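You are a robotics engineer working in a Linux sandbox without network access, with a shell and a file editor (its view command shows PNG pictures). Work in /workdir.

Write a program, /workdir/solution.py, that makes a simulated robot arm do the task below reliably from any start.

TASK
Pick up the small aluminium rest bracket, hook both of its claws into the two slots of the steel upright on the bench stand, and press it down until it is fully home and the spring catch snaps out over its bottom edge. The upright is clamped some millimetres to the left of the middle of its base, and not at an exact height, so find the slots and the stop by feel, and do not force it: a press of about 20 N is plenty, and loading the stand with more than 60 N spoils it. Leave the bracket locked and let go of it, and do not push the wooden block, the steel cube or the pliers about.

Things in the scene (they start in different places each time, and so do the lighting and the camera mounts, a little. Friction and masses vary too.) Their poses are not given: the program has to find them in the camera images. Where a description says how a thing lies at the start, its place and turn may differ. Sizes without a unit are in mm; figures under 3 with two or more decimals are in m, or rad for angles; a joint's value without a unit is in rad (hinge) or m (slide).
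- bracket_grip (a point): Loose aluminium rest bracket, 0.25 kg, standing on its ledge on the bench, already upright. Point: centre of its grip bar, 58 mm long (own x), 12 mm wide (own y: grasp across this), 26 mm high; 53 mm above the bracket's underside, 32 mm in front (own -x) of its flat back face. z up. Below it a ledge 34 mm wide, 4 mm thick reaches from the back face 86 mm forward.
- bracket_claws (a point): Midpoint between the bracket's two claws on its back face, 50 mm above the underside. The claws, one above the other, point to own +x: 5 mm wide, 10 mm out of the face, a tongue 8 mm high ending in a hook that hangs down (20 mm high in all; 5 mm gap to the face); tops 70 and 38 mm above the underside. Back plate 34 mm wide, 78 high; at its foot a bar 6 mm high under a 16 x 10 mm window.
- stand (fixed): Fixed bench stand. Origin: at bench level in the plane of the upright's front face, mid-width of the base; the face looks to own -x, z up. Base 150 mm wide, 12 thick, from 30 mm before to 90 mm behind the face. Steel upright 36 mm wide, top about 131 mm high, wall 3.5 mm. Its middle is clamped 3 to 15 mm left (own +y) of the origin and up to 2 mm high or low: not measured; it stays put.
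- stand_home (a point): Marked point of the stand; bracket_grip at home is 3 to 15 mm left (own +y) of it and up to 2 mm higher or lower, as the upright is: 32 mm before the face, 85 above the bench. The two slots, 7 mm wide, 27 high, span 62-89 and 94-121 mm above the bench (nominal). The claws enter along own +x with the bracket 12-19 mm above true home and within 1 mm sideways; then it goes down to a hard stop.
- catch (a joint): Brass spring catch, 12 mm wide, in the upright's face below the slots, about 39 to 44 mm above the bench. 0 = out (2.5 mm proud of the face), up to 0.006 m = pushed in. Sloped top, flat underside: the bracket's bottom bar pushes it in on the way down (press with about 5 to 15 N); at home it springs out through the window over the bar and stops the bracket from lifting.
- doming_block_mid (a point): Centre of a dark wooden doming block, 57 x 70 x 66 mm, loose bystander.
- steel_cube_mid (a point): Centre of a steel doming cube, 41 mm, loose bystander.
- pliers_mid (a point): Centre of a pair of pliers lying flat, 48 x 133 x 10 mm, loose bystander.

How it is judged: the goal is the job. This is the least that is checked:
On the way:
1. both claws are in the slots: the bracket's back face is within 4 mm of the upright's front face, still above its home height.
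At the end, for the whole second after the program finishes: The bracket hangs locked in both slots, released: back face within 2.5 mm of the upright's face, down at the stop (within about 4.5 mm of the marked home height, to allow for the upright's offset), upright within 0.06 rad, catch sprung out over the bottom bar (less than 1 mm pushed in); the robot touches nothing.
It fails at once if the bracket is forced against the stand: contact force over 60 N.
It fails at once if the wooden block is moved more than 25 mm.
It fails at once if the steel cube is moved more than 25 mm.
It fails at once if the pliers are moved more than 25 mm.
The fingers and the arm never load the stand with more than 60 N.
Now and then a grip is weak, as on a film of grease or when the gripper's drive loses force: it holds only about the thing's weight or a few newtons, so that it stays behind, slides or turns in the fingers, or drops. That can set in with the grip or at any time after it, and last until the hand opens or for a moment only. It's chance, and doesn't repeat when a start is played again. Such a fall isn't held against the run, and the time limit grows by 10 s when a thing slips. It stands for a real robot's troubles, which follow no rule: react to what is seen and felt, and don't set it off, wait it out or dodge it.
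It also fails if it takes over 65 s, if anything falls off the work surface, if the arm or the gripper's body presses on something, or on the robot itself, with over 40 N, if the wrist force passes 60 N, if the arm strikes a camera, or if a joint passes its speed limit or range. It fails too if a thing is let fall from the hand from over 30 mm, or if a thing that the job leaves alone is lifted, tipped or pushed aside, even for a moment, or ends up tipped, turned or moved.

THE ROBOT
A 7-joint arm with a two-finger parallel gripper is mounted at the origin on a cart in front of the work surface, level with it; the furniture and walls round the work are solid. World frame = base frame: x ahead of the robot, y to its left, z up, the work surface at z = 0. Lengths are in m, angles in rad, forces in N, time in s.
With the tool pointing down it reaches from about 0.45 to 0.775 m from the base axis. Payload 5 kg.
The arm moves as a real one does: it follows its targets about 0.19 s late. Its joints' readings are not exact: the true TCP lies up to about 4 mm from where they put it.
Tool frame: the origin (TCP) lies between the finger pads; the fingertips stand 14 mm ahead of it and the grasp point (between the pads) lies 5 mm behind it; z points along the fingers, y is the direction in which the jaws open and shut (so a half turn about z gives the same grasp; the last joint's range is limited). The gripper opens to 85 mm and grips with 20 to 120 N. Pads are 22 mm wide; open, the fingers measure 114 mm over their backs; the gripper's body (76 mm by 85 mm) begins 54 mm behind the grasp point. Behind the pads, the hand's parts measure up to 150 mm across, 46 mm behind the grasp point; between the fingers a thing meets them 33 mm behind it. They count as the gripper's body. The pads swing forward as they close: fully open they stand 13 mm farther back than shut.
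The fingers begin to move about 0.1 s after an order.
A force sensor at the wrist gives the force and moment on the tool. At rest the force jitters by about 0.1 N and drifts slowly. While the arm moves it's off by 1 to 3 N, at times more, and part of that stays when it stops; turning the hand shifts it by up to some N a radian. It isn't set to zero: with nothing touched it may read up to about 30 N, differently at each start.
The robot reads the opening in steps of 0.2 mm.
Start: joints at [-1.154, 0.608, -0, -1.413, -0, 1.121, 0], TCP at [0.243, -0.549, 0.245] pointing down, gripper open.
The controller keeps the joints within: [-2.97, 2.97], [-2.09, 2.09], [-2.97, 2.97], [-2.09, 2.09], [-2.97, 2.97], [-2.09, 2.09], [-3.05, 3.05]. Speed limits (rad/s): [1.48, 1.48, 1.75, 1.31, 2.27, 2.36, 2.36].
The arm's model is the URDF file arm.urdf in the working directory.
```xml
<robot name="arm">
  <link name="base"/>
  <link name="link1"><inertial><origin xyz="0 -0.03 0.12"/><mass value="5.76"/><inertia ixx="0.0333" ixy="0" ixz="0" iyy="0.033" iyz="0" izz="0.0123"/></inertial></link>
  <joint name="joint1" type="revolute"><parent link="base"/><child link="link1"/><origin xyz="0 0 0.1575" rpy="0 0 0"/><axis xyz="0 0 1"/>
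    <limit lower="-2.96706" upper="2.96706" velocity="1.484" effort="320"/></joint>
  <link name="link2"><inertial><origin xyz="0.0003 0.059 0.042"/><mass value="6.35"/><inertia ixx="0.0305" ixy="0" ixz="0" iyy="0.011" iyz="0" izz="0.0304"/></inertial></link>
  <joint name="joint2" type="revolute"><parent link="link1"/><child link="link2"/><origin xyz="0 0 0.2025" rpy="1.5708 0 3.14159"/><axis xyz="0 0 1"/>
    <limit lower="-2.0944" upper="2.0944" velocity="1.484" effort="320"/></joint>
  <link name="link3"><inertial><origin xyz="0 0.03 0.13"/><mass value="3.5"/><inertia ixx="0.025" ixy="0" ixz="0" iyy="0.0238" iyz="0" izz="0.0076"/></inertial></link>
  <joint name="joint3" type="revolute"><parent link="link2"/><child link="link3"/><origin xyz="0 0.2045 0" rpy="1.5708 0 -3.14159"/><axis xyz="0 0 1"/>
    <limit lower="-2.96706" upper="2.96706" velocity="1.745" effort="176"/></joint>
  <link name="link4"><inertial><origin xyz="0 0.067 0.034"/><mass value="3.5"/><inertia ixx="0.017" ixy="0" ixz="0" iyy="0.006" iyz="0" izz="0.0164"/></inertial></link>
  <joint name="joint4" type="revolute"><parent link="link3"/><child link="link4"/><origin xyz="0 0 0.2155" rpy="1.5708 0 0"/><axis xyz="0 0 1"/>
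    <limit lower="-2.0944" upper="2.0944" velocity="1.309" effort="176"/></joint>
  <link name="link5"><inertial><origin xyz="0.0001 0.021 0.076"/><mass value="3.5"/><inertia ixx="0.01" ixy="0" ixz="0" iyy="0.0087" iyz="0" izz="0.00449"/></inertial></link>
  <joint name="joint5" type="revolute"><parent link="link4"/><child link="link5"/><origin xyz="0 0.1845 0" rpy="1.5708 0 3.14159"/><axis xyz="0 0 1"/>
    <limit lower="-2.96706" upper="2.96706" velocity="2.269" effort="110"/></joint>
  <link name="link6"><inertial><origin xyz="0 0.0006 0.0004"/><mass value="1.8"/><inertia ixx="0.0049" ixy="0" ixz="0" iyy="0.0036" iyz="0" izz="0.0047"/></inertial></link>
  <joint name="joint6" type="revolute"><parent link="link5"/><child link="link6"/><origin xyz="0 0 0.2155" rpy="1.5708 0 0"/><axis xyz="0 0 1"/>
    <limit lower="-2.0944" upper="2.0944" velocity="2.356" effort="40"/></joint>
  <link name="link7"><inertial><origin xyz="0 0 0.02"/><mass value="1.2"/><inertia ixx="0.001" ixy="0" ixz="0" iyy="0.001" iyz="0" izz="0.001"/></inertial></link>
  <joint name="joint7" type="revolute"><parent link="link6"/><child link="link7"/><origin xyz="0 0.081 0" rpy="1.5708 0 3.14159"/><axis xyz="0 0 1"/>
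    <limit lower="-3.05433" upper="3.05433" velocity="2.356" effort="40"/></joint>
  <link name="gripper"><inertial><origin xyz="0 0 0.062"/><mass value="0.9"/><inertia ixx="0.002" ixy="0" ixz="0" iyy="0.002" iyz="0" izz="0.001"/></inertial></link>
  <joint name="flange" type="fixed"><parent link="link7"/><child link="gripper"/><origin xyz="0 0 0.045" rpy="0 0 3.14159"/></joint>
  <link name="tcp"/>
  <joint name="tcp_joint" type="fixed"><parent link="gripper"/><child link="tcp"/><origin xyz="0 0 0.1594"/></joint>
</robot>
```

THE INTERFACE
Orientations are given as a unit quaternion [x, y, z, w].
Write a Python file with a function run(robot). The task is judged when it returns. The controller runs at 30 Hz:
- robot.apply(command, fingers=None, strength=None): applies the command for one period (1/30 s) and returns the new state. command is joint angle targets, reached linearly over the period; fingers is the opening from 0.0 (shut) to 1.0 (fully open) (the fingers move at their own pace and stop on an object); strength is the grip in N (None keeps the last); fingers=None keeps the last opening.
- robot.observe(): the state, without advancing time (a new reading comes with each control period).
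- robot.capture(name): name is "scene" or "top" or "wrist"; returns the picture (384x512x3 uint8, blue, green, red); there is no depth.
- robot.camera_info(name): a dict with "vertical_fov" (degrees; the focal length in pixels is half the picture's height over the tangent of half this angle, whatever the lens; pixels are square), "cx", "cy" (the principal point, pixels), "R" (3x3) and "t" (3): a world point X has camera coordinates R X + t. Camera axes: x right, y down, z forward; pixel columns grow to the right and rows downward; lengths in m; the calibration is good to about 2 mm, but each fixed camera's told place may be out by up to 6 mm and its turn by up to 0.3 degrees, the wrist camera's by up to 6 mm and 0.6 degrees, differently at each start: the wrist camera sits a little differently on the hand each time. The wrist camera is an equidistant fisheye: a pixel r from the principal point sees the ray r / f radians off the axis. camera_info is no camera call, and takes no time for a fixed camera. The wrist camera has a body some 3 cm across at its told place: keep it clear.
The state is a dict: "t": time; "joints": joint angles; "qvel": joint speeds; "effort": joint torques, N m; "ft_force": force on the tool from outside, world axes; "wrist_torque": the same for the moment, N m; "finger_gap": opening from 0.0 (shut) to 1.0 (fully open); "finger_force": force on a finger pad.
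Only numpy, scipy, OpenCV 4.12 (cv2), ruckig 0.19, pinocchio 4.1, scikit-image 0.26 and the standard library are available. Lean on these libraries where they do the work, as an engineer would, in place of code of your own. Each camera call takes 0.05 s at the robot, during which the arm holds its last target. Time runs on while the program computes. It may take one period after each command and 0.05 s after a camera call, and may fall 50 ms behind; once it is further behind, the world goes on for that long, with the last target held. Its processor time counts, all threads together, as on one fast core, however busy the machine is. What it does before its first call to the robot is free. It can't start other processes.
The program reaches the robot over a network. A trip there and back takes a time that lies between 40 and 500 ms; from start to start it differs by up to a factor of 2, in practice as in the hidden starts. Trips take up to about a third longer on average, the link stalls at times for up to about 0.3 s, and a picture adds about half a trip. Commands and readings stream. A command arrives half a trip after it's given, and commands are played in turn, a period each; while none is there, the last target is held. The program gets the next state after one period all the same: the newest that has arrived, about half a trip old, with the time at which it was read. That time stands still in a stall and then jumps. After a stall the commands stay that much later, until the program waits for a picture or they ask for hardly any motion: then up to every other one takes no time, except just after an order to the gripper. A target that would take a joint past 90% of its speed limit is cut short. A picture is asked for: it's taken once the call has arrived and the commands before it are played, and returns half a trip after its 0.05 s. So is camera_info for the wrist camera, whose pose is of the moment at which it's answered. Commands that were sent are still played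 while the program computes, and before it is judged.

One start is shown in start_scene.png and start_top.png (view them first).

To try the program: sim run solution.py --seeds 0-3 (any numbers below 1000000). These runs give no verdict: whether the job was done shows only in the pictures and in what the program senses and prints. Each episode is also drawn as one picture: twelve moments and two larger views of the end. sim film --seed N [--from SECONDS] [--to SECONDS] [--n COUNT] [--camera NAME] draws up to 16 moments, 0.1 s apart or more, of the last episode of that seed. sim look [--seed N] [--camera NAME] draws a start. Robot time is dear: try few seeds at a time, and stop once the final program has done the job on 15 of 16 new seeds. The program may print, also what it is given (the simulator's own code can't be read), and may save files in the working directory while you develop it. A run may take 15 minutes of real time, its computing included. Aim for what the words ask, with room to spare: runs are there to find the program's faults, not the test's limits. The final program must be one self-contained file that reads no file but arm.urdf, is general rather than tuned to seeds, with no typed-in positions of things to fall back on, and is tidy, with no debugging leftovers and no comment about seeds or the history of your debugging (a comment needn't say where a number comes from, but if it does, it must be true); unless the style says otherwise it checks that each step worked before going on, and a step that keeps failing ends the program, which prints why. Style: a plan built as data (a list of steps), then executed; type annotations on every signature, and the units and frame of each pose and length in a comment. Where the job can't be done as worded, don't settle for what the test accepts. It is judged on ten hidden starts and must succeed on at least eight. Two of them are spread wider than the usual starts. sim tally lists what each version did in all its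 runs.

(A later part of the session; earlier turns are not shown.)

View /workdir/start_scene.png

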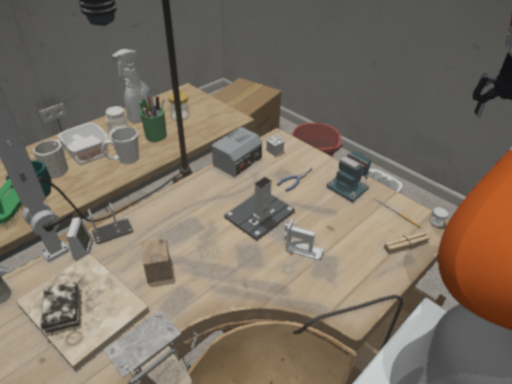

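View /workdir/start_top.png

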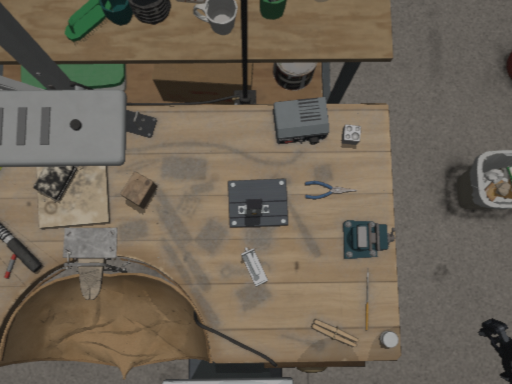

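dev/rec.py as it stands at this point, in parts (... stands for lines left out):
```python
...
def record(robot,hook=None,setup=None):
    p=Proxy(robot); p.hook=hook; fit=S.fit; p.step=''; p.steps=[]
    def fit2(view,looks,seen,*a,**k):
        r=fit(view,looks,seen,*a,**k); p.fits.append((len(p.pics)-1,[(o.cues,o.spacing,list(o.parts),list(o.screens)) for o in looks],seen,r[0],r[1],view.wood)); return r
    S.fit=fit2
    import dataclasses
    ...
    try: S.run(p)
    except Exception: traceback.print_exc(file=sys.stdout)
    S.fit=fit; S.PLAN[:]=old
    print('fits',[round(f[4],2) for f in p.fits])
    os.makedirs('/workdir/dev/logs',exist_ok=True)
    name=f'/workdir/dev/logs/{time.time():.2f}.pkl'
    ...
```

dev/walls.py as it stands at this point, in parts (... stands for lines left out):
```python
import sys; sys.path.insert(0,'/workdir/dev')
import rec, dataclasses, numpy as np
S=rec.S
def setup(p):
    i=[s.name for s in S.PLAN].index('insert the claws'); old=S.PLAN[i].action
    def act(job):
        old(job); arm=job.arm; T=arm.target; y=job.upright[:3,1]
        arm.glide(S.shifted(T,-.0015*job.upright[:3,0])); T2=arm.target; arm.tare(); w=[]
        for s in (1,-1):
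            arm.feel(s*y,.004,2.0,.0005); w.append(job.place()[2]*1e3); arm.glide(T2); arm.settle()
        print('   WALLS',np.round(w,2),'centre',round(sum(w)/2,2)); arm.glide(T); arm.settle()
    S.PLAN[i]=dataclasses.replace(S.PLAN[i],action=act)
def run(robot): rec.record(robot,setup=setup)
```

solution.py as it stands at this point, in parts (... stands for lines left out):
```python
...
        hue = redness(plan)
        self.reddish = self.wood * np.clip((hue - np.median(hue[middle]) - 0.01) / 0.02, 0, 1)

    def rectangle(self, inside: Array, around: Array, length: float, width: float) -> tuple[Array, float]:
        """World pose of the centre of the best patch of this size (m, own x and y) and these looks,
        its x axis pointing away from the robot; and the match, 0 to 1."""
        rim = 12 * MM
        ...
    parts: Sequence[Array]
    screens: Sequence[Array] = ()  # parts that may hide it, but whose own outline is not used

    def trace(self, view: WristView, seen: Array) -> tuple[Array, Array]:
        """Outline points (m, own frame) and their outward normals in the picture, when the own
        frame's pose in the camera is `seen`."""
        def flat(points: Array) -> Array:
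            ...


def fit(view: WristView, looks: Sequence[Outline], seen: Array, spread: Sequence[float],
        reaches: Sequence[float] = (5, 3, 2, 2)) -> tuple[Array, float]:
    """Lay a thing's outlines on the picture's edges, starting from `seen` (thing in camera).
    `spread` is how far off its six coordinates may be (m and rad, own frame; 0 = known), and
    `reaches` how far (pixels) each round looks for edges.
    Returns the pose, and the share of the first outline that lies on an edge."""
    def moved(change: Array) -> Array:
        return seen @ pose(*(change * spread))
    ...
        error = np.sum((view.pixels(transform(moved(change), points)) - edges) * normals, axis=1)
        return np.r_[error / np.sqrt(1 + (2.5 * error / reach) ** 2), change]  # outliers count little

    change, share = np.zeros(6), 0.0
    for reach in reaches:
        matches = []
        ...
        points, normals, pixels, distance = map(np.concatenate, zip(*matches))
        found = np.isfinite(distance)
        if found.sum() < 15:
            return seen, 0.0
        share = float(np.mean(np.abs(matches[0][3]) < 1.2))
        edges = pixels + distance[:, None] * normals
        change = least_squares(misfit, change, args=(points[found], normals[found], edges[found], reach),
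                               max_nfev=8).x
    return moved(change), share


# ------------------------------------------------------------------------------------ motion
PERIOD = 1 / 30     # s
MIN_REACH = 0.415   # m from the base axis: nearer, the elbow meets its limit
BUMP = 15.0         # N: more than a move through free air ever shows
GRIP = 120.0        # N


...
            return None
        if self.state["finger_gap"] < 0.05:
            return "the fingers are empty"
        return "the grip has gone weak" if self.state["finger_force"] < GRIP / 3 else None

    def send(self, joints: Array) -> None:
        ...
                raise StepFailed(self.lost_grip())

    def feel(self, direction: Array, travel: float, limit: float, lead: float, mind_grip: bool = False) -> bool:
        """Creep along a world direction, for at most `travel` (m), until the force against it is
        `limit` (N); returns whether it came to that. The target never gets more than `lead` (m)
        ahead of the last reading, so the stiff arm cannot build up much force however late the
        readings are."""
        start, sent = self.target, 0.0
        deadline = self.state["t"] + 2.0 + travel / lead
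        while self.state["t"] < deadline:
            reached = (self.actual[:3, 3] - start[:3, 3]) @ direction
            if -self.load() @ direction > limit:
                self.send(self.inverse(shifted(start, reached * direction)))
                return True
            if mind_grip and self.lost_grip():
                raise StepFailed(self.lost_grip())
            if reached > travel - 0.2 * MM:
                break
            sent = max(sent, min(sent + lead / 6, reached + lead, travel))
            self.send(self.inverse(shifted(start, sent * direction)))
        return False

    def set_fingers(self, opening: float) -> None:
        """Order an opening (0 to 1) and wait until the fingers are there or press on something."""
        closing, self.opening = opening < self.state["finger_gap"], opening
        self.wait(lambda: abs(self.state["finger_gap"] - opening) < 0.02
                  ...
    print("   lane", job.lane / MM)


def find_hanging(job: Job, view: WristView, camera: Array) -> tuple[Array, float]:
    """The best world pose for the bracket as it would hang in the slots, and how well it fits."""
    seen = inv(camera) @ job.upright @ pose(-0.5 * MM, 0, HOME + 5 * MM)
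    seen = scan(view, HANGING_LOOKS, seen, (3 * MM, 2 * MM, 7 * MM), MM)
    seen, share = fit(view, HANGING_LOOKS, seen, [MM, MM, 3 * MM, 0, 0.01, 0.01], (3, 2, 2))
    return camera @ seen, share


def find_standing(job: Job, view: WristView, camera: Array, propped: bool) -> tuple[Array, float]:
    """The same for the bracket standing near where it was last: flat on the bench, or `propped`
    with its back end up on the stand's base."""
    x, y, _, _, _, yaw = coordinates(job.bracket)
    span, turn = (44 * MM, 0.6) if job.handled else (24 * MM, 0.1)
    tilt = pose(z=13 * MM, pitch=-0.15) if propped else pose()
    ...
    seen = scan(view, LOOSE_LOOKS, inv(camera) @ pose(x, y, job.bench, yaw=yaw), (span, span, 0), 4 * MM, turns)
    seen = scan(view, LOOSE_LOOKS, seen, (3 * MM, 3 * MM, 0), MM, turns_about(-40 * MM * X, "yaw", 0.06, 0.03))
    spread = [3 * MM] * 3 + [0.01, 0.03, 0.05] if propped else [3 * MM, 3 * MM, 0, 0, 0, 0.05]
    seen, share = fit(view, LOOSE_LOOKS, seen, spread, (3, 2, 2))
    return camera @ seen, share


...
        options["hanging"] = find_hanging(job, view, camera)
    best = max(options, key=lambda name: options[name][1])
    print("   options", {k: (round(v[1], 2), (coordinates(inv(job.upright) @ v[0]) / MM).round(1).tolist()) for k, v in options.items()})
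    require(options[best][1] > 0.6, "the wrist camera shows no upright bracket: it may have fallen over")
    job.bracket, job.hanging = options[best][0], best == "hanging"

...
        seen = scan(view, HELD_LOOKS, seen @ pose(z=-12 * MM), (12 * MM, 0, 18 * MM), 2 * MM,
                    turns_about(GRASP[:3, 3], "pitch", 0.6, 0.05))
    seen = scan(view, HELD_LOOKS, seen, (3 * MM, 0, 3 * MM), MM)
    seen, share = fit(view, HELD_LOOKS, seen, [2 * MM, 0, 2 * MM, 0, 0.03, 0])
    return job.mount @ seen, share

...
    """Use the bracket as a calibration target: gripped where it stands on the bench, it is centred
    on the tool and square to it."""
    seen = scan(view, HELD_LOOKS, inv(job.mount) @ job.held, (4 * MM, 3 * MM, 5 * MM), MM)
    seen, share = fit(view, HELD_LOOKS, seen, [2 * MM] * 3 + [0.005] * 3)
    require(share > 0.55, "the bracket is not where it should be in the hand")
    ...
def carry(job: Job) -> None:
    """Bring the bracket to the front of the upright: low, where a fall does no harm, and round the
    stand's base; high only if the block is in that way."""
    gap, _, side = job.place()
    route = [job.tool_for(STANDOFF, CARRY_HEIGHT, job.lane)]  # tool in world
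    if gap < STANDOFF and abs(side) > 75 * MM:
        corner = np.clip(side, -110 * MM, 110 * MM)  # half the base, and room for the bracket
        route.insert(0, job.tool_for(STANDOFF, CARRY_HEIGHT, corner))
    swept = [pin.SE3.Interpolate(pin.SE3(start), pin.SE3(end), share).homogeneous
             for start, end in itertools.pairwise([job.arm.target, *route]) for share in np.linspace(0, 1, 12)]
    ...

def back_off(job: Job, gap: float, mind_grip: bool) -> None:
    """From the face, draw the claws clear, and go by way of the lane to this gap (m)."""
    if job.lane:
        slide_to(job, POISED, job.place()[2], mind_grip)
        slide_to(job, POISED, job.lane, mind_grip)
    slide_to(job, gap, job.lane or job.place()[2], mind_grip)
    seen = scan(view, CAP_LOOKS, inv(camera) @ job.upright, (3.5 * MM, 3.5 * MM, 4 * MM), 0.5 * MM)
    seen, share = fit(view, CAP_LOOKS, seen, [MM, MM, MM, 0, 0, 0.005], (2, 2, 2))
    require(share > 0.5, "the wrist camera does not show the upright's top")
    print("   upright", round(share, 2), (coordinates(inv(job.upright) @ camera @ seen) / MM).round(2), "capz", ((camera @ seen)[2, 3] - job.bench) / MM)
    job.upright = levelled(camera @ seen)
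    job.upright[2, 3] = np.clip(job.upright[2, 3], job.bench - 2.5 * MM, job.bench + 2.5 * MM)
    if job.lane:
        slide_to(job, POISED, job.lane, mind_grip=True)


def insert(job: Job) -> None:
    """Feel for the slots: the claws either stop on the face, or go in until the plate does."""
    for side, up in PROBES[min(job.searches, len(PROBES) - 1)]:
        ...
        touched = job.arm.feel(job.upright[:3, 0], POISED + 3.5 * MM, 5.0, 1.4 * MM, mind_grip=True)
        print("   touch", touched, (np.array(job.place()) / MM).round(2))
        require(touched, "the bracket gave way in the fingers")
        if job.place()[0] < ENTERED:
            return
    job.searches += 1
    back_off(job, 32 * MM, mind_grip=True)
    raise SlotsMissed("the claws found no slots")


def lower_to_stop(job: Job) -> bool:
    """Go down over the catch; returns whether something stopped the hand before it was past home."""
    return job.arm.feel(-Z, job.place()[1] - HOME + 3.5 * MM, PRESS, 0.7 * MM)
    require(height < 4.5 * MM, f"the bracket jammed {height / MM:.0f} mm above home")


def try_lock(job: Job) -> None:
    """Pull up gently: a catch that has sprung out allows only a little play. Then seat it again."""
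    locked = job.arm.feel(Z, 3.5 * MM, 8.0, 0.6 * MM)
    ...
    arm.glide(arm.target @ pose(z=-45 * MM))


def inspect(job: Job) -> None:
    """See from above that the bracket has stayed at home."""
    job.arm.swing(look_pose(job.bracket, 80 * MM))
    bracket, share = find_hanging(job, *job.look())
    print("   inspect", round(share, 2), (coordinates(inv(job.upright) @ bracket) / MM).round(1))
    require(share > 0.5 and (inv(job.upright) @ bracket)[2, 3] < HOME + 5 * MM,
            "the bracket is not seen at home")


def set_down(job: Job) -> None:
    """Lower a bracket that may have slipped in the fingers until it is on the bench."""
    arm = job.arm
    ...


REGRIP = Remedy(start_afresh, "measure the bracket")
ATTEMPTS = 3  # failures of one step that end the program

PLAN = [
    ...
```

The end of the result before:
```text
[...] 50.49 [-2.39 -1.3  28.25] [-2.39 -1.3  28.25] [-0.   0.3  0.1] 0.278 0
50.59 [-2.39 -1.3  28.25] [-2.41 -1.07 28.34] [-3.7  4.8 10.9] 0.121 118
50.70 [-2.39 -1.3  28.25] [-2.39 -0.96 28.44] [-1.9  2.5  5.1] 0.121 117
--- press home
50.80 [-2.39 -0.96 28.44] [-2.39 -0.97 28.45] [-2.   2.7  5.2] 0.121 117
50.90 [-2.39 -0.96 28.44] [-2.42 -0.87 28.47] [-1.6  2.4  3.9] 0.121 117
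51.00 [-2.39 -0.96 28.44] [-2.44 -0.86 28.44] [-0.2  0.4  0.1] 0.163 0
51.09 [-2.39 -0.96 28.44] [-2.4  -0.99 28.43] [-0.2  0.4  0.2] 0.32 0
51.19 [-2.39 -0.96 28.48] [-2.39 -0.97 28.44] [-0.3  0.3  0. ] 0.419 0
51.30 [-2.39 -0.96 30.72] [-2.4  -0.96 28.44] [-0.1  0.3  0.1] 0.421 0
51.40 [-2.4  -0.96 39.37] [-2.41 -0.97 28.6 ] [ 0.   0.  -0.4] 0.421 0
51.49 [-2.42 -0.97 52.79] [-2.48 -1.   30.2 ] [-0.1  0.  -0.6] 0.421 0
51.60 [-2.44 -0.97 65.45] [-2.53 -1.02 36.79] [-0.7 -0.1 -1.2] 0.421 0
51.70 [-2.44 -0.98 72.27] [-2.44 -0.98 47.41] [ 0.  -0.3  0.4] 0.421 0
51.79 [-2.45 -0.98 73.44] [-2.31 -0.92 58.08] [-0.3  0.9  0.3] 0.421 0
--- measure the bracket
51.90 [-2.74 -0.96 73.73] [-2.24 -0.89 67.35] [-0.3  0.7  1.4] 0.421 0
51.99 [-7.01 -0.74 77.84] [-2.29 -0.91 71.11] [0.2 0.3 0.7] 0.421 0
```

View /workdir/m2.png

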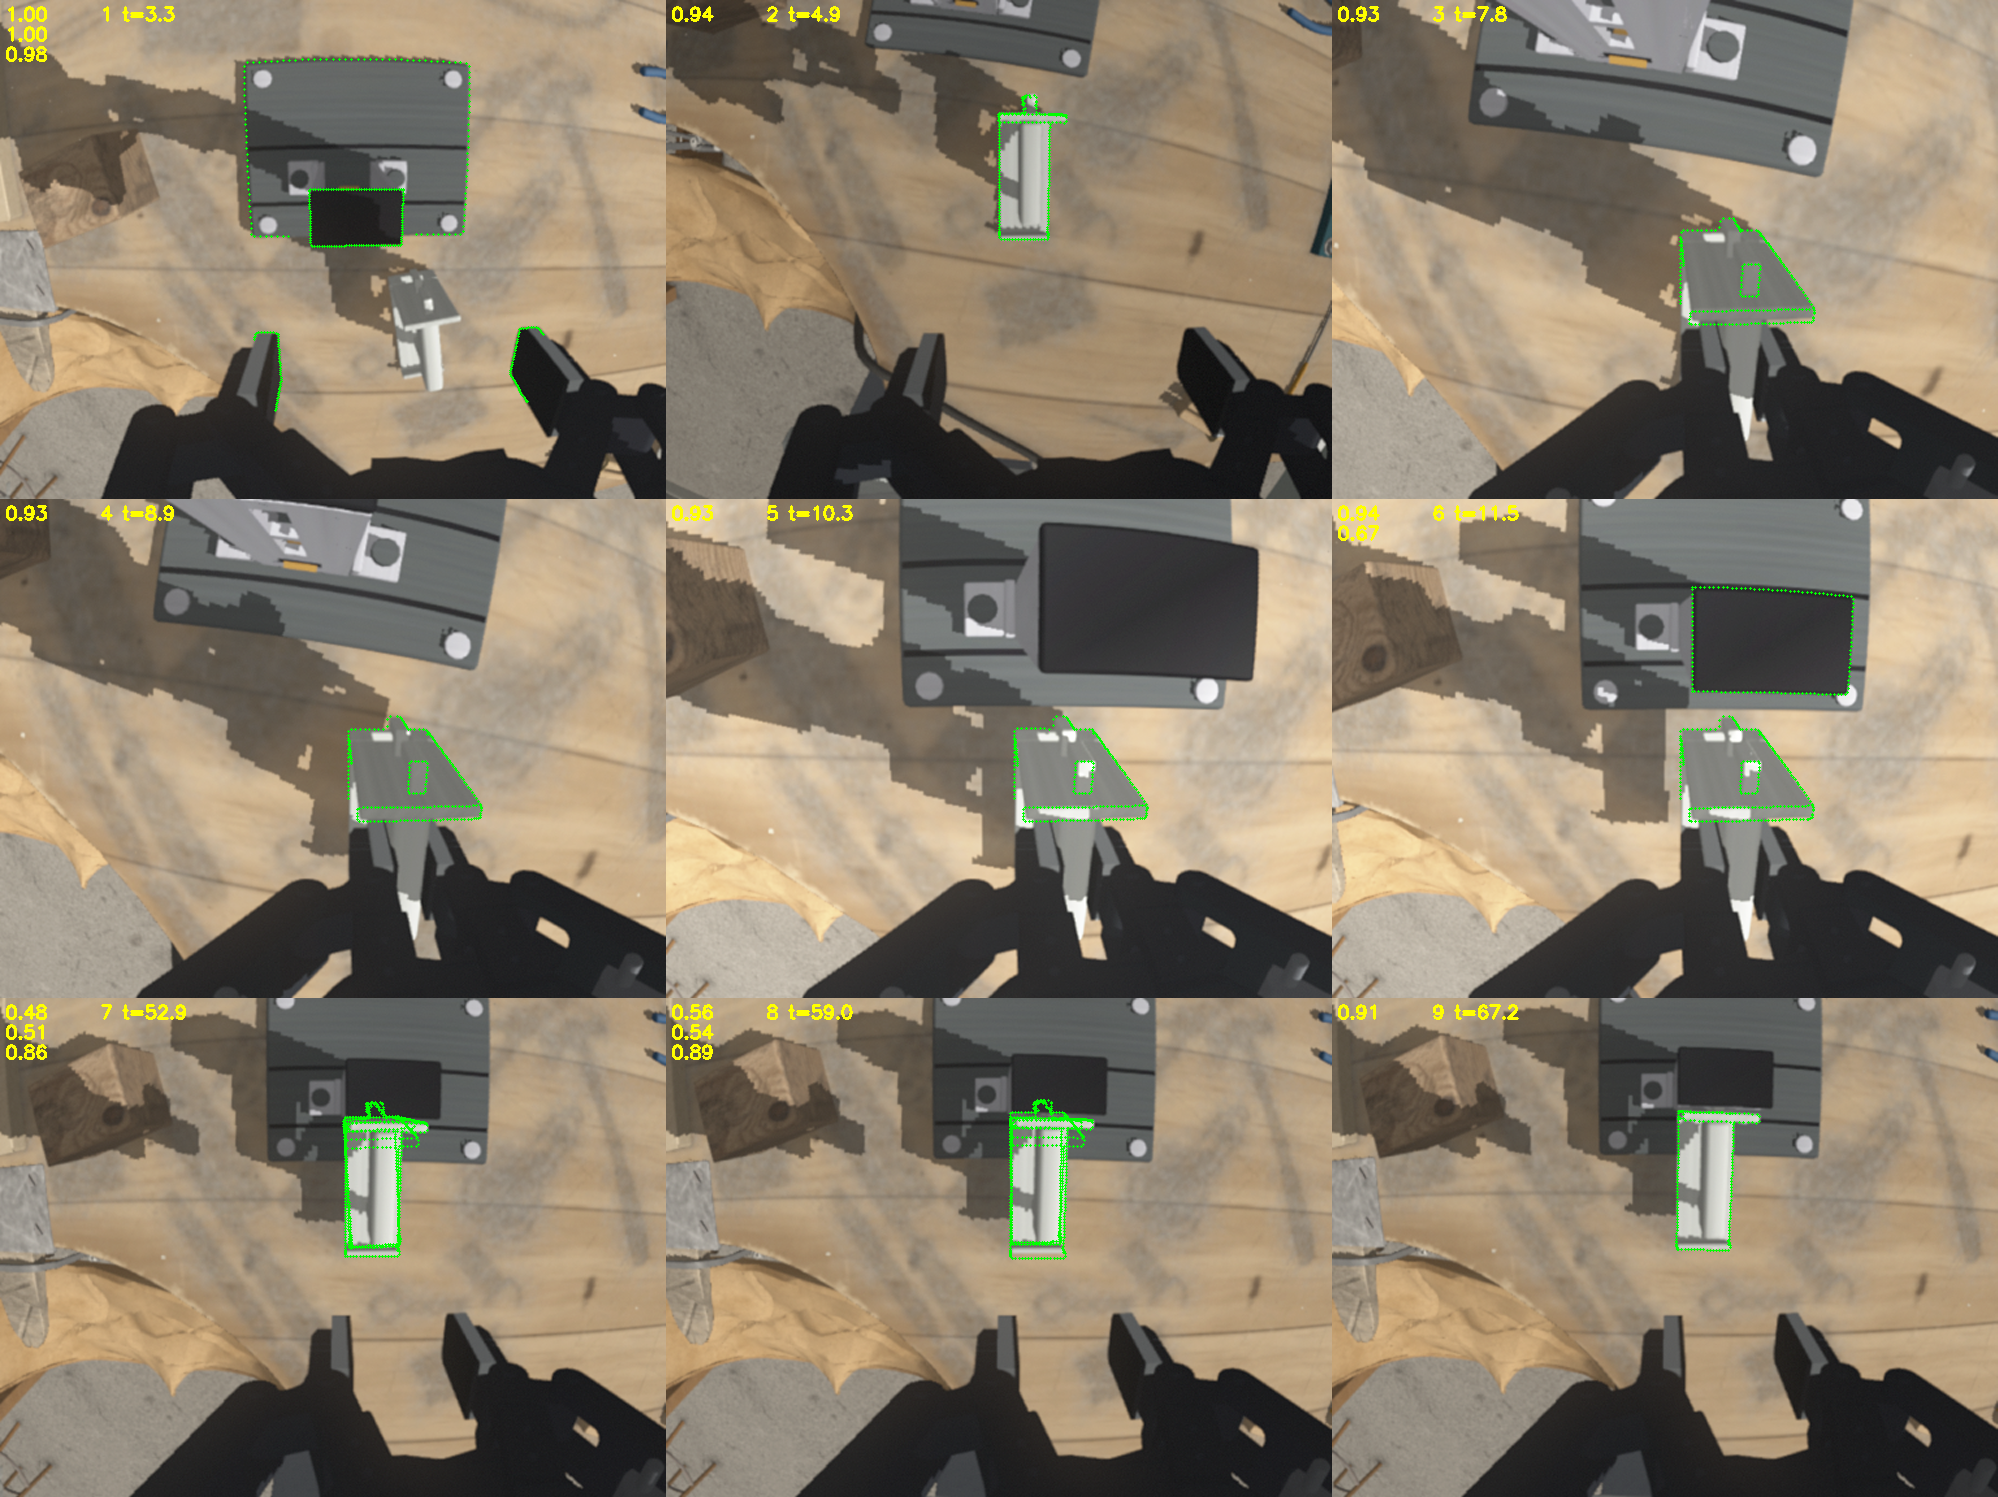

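```bash
cd /workdir; python3 - <<'EOF'
s=open('solution.py').read()
def rep(a,b):
    global s
    assert s.count(a)>=1,a
    s=s.replace(a,b)
def between(a,b,new):
    global s
    i=s.index(a); j=s.index(b,i); s=s[:i]+new+s[j:]
rep('self.state["finger_force"] < GRIP / 3','self.state["finger_force"] < 0.85 * GRIP')
between("        start, sent = self.target, 0.0","    def set_fingers",'''        start, sent = self.target, 0.0
        read = moved = self.state["t"]  # s: time of the last reading, and of the last advance
        while self.state["t"] < moved + 0.6:
            reached = (self.actual[:3, 3] - start[:3, 3]) @ direction
            if -self.load() @ direction > limit:
                self.send(self.inverse(shifted(start, reached * direction)))
                return True
            if mind_grip and self.lost_grip():
                raise StepFailed(self.lost_grip())
            creep = CREEP * min(self.state["t"] - read, PERIOD)
            read = self.state["t"]
            moved = read if sent < travel else moved
            sent = min(sent + np.clip(reached + lead - sent, creep, lead / 6), travel)
            self.send(self.inverse(shifted(start, sent * direction)))
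        return False

''')
rep('''The target never gets more than `lead` (m)
        ahead of the last reading, so the stiff arm cannot build up much force however late the
        readings are."""''','''The target is kept within `lead` (m) of the
        last reading, so the stiff arm cannot build up much force however late the readings are;
        beyond that it only creeps, and only while fresh readings come in."""''')
rep("        \"\"\"Creep along a world","        \"\"\"Move slowly along a world")
rep("GRIP = 120.0 ","CREEP = 0.3 * MM    # m/s\nGRIP = 120.0 ")
# shares per outline
rep("-> tuple[Array, float]:\n    \"\"\"Lay a thing's","-> tuple[Array, Array]:\n    \"\"\"Lay a thing's")
rep("and the share of the first outline that lies on an edge.","and for each outline the share of it that lies on an edge.")
rep("change, share = np.zeros(6), 0.0","change, shares = np.zeros(6), np.zeros(len(looks))")
rep("            return seen, 0.0\n        share = float(np.mean(np.abs(matches[0][3]) < 1.2))","            return seen, 0 * shares\n        shares = np.array([np.sum(np.abs(off) < 1.2) / max(len(off), 1) for *_, off in matches])")
rep("    return moved(change), share\n","    return moved(change), shares\n")
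for l in ("FINGERTIP","BASE","CAP","BLOCK"): rep(f"seen, share = fit(view, {l}_LOOKS",f"seen, (share,) = fit(view, {l}_LOOKS")
rep("seen, share = fit(view, HELD_LOOKS","seen, (share, _) = fit(view, HELD_LOOKS")
between("def find_hanging(","def find_standing(",'''def find_hanging(job: Job, view: WristView, camera: Array) -> tuple[Array, float]:
    """A world pose for the bracket hanging in the slots, and how well the picture bears that out.
    Its height cannot be judged from above, so this is half way between home and the catch's top."""
    hanging = job.upright @ pose(-0.5 * MM, 0, HOME + 6.5 * MM)
    seen = scan(view, HANGING_LOOKS, inv(camera) @ hanging, (3 * MM, 2 * MM, 8 * MM), MM,
                turns_about(50 * MM * Z, "pitch", 0.04, 0.04))
    _, shares = fit(view, HANGING_LOOKS, seen, [MM, MM, 3 * MM, 0, 0.01, 0.01], (3, 2, 2))
    print("   hang", shares.round(2), (coordinates(inv(job.upright) @ camera @ _) / MM).round(1))
    return hanging, float(shares.mean())


''')
rep('''    seen, share = fit(view, LOOSE_LOOKS, seen, spread, (3, 2, 2))
    return camera @ seen, share''','''    seen, shares = fit(view, LOOSE_LOOKS, seen, spread, (3, 2, 2))
    return camera @ seen, float(shares.mean())''')
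rep("require(options[best][1] > 0.6,","require(options[best][1] > 0.5,")
between('    print("   upright", round(share',"    if job.lane:\n        slide_to(job, POISED, job.lane, mind_grip=True)",'''    print("   upright", round(share, 2), (coordinates(inv(job.upright) @ camera @ seen) / MM).round(2), "capz", ((camera @ seen)[2, 3] - job.bench) / MM)
    # A picture gives the direction of the top far better than its distance, which is also known
    # from the bench's level to within the 2 mm of the clamping: split the difference, along the ray.
    measured = camera @ seen
    rise = np.clip((measured[2, 3] - job.bench) / 2, -2 * MM, 2 * MM)
    ray = transform(measured, CAP[0].mean(axis=0)) - camera[:3, 3]
    job.upright = levelled(shifted(measured, ray * (job.bench + rise - measured[2, 3]) / ray[2]))
''')
rep('''        if job.place()[0] < ENTERED:
            return
''','''        gap, _, side = job.place()
        if gap < ENTERED:
            job.upright = job.upright @ pose(-gap, side)
            return
''')
between("def lower_to_stop(","def try_lock(",'''def height_doubt(job: Job) -> float:
    """How far (m) the held bracket's height on the upright may be from what is reckoned."""
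    return 7.5 * MM if job.hanging else 4.5 * MM


def lower_to_stop(job: Job) -> bool:
    """Go down over the catch; returns whether something stopped the hand before it was past home."""
    return job.arm.feel(-Z, job.place()[1] - HOME + height_doubt(job), PRESS, 0.7 * MM)


def press(job: Job) -> None:
    """Press the bracket down to the hard stop."""
    stopped = lower_to_stop(job)
    height = job.place()[1] - HOME
    print("   stop", stopped, (np.array(job.place()) / MM).round(2))
    require(stopped, "the fingers slid down the bracket")
    require(height < height_doubt(job), f"the bracket jammed {height / MM:.0f} mm above home")


''')
between("def inspect(","def set_down(",'''def inspect(job: Job) -> None:
    """See from above that the bracket still hangs on the upright."""
    job.arm.swing(look_pose(job.bracket, 80 * MM))
    _, share = find_hanging(job, *job.look())
    require(share > 0.4, "the bracket is not seen on the upright")


''')
rep("ATTEMPTS = 3 ","ATTEMPTS = 4 ")
open('solution.py','w').write(s)
s=open('dev/rec.py').read()
s=s.replace("r[0],r[1],view.wood","r[0],r[1][0],view.wood").replace("[round(f[4],2) for","[round(float(f[4]),2) for")
open('dev/rec.py','w').write(s)
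s=open('dev/walls.py').read()
s=s.replace("arm.glide(S.shifted(T,-.0015","arm.glide(S.shifted(T,-.001").replace("old(job); arm","U=job.upright.copy(); old(job); d=(S.inv(U)@job.upright)[1,3]; arm").replace("w.append(job.place()[2]*1e3)","w.append((d+job.place()[2])*1e3)")
open('dev/walls.py','w').write(s)
EOF
cat > dev/mk.py <<'EOF'
# emulated drop: python3 dev/mk.py name step delay opening mask
import sys
n,step,delay,op,mask=sys.argv[1:6]
open(f'dev/{n}.py','w').write(f'''
import sys; sys.path.insert(0,'/workdir/dev')
import rec, walls
st=dict(n=0,on=False,done=False)
def hook(p,c,f,g):
    if not st['done'] and not st['on'] and p.step.startswith({step!r}):
        st['n']+=1
        if st['n']>{delay}*30: st['on']=True; print('   >>> EMULATED weak grip at',p.log[-1][2]['t'])
    if st['on']:
        if f>0: st['on']=False; st['done']=True
        else: return {op},g
    return f,g
def run(robot):
    if {mask}:
        ap=robot.apply
        class R:
            observe=staticmethod(robot.observe); capture=staticmethod(robot.capture); camera_info=staticmethod(robot.camera_info)
            def apply(s,c,f=None,g=None):
                x=dict(ap(c,f,g))
                if st['on']: x['finger_force']=117.
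                return x
        robot=R()
    rec.record(robot,hook=hook,setup=walls.setup if {step!r} in ('press','try') else None)
''')
EOF
python3 dev/mk.py e1 insert 1.2 0.15 0; python3 dev/mk.py e2 insert 2.6 0.15 0; python3 dev/mk.py e3 press 0.3 0.15 0; python3 dev/mk.py e4 carry 0.6 0.15 0
i=0; for s in 3 4 5 6; do i=$((i+1)); sim run dev/e$i.py --seeds $s > dev/o$i.txt & done; wait; cat dev/o[1-4].txt
```

```text
seed 3: ran (61.48 s, 2.62 s of it while the program computed)
  peaks (forces smoothed over 0.04 s; joint_speed as a share of its limit): {'wrist_N': 18.59, 'joint_speed': 0.7}
  printed:
      0.0 s  survey the bench
      0.0 s  measure the stand
      2.9 s  choose a lane
       room 101.320245525967
       lane -0.0
      2.9 s  measure the bracket
       options {'standing': (0.74, [-106.3, -155.8, 1.7, 0.0, 0.0, -222.4])}
      4.7 s  grasp
       refine [-0.2 -0.7  1.1  6.4  5.5 -0.5]
      7.6 s  lift
       hold 0.93 [0.05 0.   0.04] 0.0008
      8.7 s  carry
       hold 0.93 [-0.05 -0.   -0.18] 0.0001
     10.6 s  line up
       hold 0.93 [-0.01  0.   -0.04] 0.0001
       upright 0.93 [ 0.41  0.3   1.47  0.    0.   -1.48] capz -1.6018289984638527
     11.8 s  insert the claws
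       >>> EMULATED weak grip at 13.1667
             failed: the grip has gone weak
       slipped 0.17 [-33.7   0.  -43.4   0.  529.8   0. ]
     36.8 s  measure the bracket
       hang [0.47 0.5 ] [-3.4  0.8 49.2 -0.1 47.9 -3.1]
       options {'standing': (0.19, [-36.7, -0.7, 0.8, 0.0, 0.0, -3.7]), 'propped': (0.81, [-14.4, -1.3, 15.2, 1.1, -168.8, -16.2]), 'hanging': (0.49, [-0.5, 0.0, 38.5, 0.0, -0.0, 0.0])}
     38.0 s  grasp
       regrip 0.26 [-2.1  0.   1.  -0.   7.8  0. ]
             failed: the bracket is not where it should be in the hand
       slipped 0.27 [-3.3  0.   1.4 -0.  26.2  0. ]
     42.8 s  measure the bracket
       hang [0.52 0.55] [  3.2  -0.6  43.8   0.5 -47.7 -12.4]
       options {'standing': (0.31, [-14.6, -1.3, 0.8, 0.0, 0.0, -9.1]), 'propped': (0.56, [-14.2, -1.1, 16.8, -3.3, -169.6, -10.3]), 'hanging': (0.54, [-0.5, 0.0, 38.5, 0.0, -0.0, 0.0])}
     44.0 s  grasp
       regrip 0.27 [-2.5 -0.  -0.6 -0.   6.7  0. ]
             failed: the bracket is not where it should be in the hand
       slipped 0.2 [-12.3   0.    0.7  -0.  140.6   0. ]
     49.1 s  measure the bracket
       hang [0.5  0.53] [  3.5  -0.6  35.7   0.4 -50.2  -9.4]
       options {'standing': (0.31, [-14.5, -1.1, 0.8, 0.0, 0.0, -4.9]), 'propped': (0.56, [-14.2, -0.9, 16.8, -2.7, -170.2, -5.5]), 'hanging': (0.52, [-0.5, 0.0, 38.5, 0.0, -0.0, 0.0])}
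     50.4 s  grasp
       regrip 0.27 [-2.8  0.  -0.5 -0.  11.2  0. ]
             failed: the bracket is not where it should be in the hand
       slipped 0.2 [-12.3   0.    0.8  -0.  142.4   0. ]
     55.5 s  measure the bracket
       hang [0.48 0.32] [-1.9 -0.5 40.8  0.   7.1 -7.9]
       options {'standing': (0.31, [-14.4, -1.0, 0.8, 0.0, 0.0, -0.1]), 'propped': (0.56, [-14.1, -0.8, 16.7, -3.8, -170.2, -0.7]), 'hanging': (0.4, [-0.5, 0.0, 38.5, 0.0, -0.0, 0.0])}
     56.8 s  grasp
       regrip 0.25 [-2.6  0.  -0.4  0.   9.   0. ]
             failed: the bracket is not where it should be in the hand
     59.9 s  gave up: 'grasp' failed 4 times: the bracket is not where it should be in the hand
    fits [0.58, 1.0, 1.0, 0.98, 0.93, 0.93, 0.93, 0.93, 0.93, 0.17, 0.38, 0.72, 0.47, 0.26, 0.27, 0.6, 0.93, 0.52, 0.27, 0.2, 0.62, 0.93, 0.5, 0.27, 0.2, 0.62, 0.93, 0.48, 0.25]
    /workdir/dev/logs/1799223546.12.pkl
seed 3 drawn, picture: /workdir/pics/film_16_3.png
1 run
seed 4: ran (62.58 s, 2.61 s of it while the program computed)
  peaks (forces smoothed over 0.04 s; joint_speed as a share of its limit): {'wrist_N': 21.17, 'joint_speed': 0.7}
  printed:
      0.0 s  survey the bench
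      0.0 s  measure the stand
      3.0 s  choose a lane
       room 141.07381877901872
       lane -0.0
      3.0 s  measure the bracket
       options {'standing': (0.81, [-60.4, -94.6, 1.0, 0.0, -0.0, 470.7])}
      4.8 s  grasp
       refine [-0.4  0.5  0.5  6.3  3.4  1.7]
      7.6 s  lift
       hold 0.94 [0.02 0.   0.  ] -0.0003
      8.7 s  carry
       hold 0.94 [0.07 0.   0.14] 0.0006
     10.4 s  line up
       hold 0.94 [-0.   -0.   -0.02] -0.0001
       upright 0.98 [ 0.07 -0.6   0.32  0.    0.   -2.42] capz -1.341351268742401
     11.6 s  insert the claws
       >>> EMULATED weak grip at 14.35
             failed: the grip has gone weak
       slipped 0.23 [  4.3  -0.  -32.    0.  114.9   0. ]
     38.1 s  measure the bracket
       hang [0.48 0.26] [-5.3 -0.6 39.7 -0.1 46.1 -2.6]
       options {'standing': (0.7, [-25.4, -0.3, 0.7, 0.0, -0.0, 24.1]), 'propped': (0.86, [-12.8, -0.0, 15.7, -21.2, -172.6, 19.3]), 'hanging': (0.37, [-0.5, 0.0, 38.5, 0.0, -0.0, 0.0])}
     39.4 s  grasp
       regrip 0.28 [-0.1  0.   0.2  0.  -2.7  0. ]
             failed: the bracket is not where it should be in the hand
       slipped 0.31 [-0.1  0.   0.1 -0.  -3.9  0. ]
     44.3 s  measure the bracket
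       hang [0.49 0.68] [-2.7  0.8 44.4  0.7 37.3 18.2]
       options {'standing': (0.42, [-5.1, -9.4, 0.7, 0.0, -0.0, 401.7]), 'propped': (0.88, [-14.1, -0.1, 15.6, -14.2, -167.6, 24.0]), 'hanging': (0.59, [-0.5, 0.0, 38.5, 0.0, -0.0, 0.0])}
     45.5 s  grasp
       regrip 0.28 [-0.   0.  -0.3  0.  -1.3  0. ]
             failed: the bracket is not where it should be in the hand
       slipped 0.31 [-0.   0.  -0.3  0.  -1.9  0. ]
     50.3 s  measure the bracket
       hang [0.57 0.63] [-2.4  0.1 41.   0.6 35.9 14.3]
       options {'standing': (0.46, [-14.6, -0.9, 0.7, -0.0, -0.0, 22.3]), 'propped': (0.85, [-14.4, -0.1, 16.0, -17.7, -165.7, 30.5]), 'hanging': (0.6, [-0.5, 0.0, 38.5, 0.0, -0.0, 0.0])}
     51.5 s  grasp
       regrip 0.36 [-0.2  0.  -0.8  0.  -1.2  0. ]
             failed: the bracket is not where it should be in the hand
       slipped 0.29 [-0.6  0.  -0.7  0.   4.4  0. ]
     56.5 s  measure the bracket
       hang [0.51 0.55] [-2.6 -0.6 41.7  0.4 37.8 10.4]
       options {'standing': (0.46, [-14.7, -0.7, 0.7, 0.0, -0.0, 30.7]), 'propped': (0.84, [-14.8, -0.1, 15.2, -13.4, -165.3, 36.1]), 'hanging': (0.53, [-0.5, 0.0, 38.5, 0.0, -0.0, 0.0])}
     57.9 s  grasp
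       regrip 0.3 [ 0.1  0.  -0.6  0.  -4.7  0. ]
             failed: the bracket is not where it should be in the hand
     61.0 s  gave up: 'grasp' failed 4 times: the bracket is not where it should be in the hand
    fits [0.71, 1.0, 0.98, 0.87, 0.93, 0.94, 0.94, 0.94, 0.98, 0.23, 0.51, 0.83, 0.48, 0.28, 0.31, 0.34, 0.91, 0.49, 0.28, 0.31, 0.66, 0.9, 0.57, 0.36, 0.29, 0.63, 0.92, 0.51, 0.3]
    /workdir/dev/logs/1799223550.01.pkl
seed 4 drawn, picture: /workdir/pics/film_17_4.png
1 run
seed 5: ran (55.97 s, 1.52 s of it while the program computed)
  peaks (forces smoothed over 0.04 s; joint_speed as a share of its limit): {'wrist_N': 20.4, 'joint_speed': 0.7}
  printed:
      0.0 s  survey the bench
      0.0 s  measure the stand
      3.1 s  choose a lane
       room 157.2671736566454
       lane -0.0
      3.1 s  measure the bracket
       options {'standing': (0.7, [-121.0, -115.5, 1.2, -0.0, -0.0, 588.5])}
      5.2 s  grasp
       refine [-0.5 -0.   0.5  5.2 -1.4 -5.1]
      8.2 s  lift
       hold 0.95 [-0.02 -0.   -0.13] -0.0011
      9.2 s  carry
       hold 0.95 [ 0.07 -0.    0.2 ] 0.0004
     11.2 s  line up
       hold 0.95 [-0.05 -0.   -0.11] -0.0002
       upright 0.98 [ 0.74  0.    1.11 -0.   -0.    6.99] capz -0.7940728489957624
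     12.4 s  insert the claws
       touch True [ 1.580e+00  4.716e+01 -3.000e-02]
       WALLS [ 1.19 -1.23] centre -0.02
     21.6 s  press home
       >>> EMULATED weak grip at 21.95
       stop False [-0.05 27.72  0.03]
             failed: the fingers slid down the bracket
     31.7 s  measure the bracket
       hang [0.8  0.84] [-1.3 -0.6 39.4 -0.1 14.7 -2.8]
       options {'standing': (0.48, [0.0, -9.6, 0.4, 0.0, 0.0, -83.8]), 'propped': (0.32, [-0.7, -0.9, 19.4, 26.7, -135.4, 9.0]), 'hanging': (0.82, [-0.5, 0.0, 38.5, 0.0, -0.0, 0.0])}
     33.0 s  grasp
     36.1 s  press home
       stop False [ 0.45 24.58 -0.05]
             failed: the fingers slid down the bracket
     44.4 s  measure the bracket
       hang [0.67 0.68] [  1.8  -0.1  37.6  -0.2 -31.4   4. ]
       options {'standing': (0.65, [-1.4, -6.0, 0.4, 0.0, 0.0, -12.1]), 'propped': (0.31, [-2.0, -6.2, 16.6, 1.1, -176.2, -60.5]), 'hanging': (0.68, [-0.5, 0.0, 38.5, 0.0, -0.0, 0.0])}
     45.6 s  grasp
     48.7 s  press home
       stop True [ 0.45 38.51  0.07]
     49.5 s  try the lock
       pull True [ 6.200e-01  4.021e+01 -2.000e-02]
     51.8 s  let go
     52.9 s  inspect
       hang [0.7  0.87] [-3.9 -0.9 28.1 -0.1 31.9 -1.5]
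     54.3 s  done: the bracket is locked and released
    fits [0.67, 1.0, 1.0, 0.9, 0.95, 0.95, 0.95, 0.95, 0.98, 0.39, 0.64, 0.8, 0.46, 0.44, 0.67, 0.7]
    /workdir/dev/logs/1799223539.68.pkl
seed 5 drawn, picture: /workdir/pics/film_19_5.png
1 run
seed 6: ran (37.17 s, 1.34 s of it while the program computed)
  peaks (forces smoothed over 0.04 s; joint_speed as a share of its limit): {'wrist_N': 24.35, 'joint_speed': 0.7}
  printed:
      0.0 s  survey the bench
      0.0 s  measure the stand
      3.1 s  choose a lane
       room 133.7575895884937
       lane -0.0
      3.1 s  measure the bracket
       options {'standing': (0.73, [-113.1, -64.0, 0.9, 0.0, -0.0, 578.1])}
      5.0 s  grasp
       refine [ 0.1  0.7  1.5  9.1  0.8 -2.1]
      7.9 s  lift
       hold 0.94 [-0.01  0.   -0.14] -0.0015
      8.9 s  carry
       >>> EMULATED weak grip at 9.6833
             failed: the grip has gone weak
       slipped 0.74 [ -3.2  -0.  -18.8   0.    1.2   0. ]
     12.0 s  measure the bracket
       hang [0.34 0.05] [-1.  -2.1 45.9  0.6 42.  14.4]
       options {'standing': (0.89, [-44.7, -2.2, 2.6, 0.0, -0.0, 72.0]), 'propped': (0.38, [-44.8, -1.0, 13.6, -14.5, -133.7, 86.4]), 'hanging': (0.19, [-0.5, 0.0, 38.5, 0.0, 0.0, 0.0])}
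     13.3 s  grasp
       regrip 0.94 [-0.4  0.  -0.5 -0.   7.5  0. ]
     16.7 s  lift
       hold 0.95 [-0.03  0.   -0.26] -0.0026
     17.8 s  carry
       hold 0.95 [0.03 0.   0.08] 0.0002
     18.9 s  line up
       hold 0.95 [-0.02  0.   -0.03] 0.0002
       upright 0.98 [ 0.54 -0.61  0.14  0.    0.    0.63] capz -2.4537423564637004
     20.1 s  insert the claws
       touch True [ 1.02 47.2   0.05]
     24.7 s  press home
       stop True [ 0.35 32.17 -0.06]
     30.3 s  try the lock
       pull True [ 0.35 33.82 -0.  ]
     32.7 s  let go
     34.4 s  inspect
       hang [0.81 0.5 ] [-0.4 -0.8 31.5 -0.   7.8  2.8]
     35.6 s  done: the bracket is locked and released
    fits [1.0, 1.0, 0.99, 0.86, 0.94, 0.94, 0.74, 0.91, 0.71, 0.34, 0.94, 0.95, 0.95, 0.95, 0.98, 0.81]
    /workdir/dev/logs/1799223523.49.pkl
seed 6 drawn, picture: /workdir/pics/film_18_6.png
1 run
```

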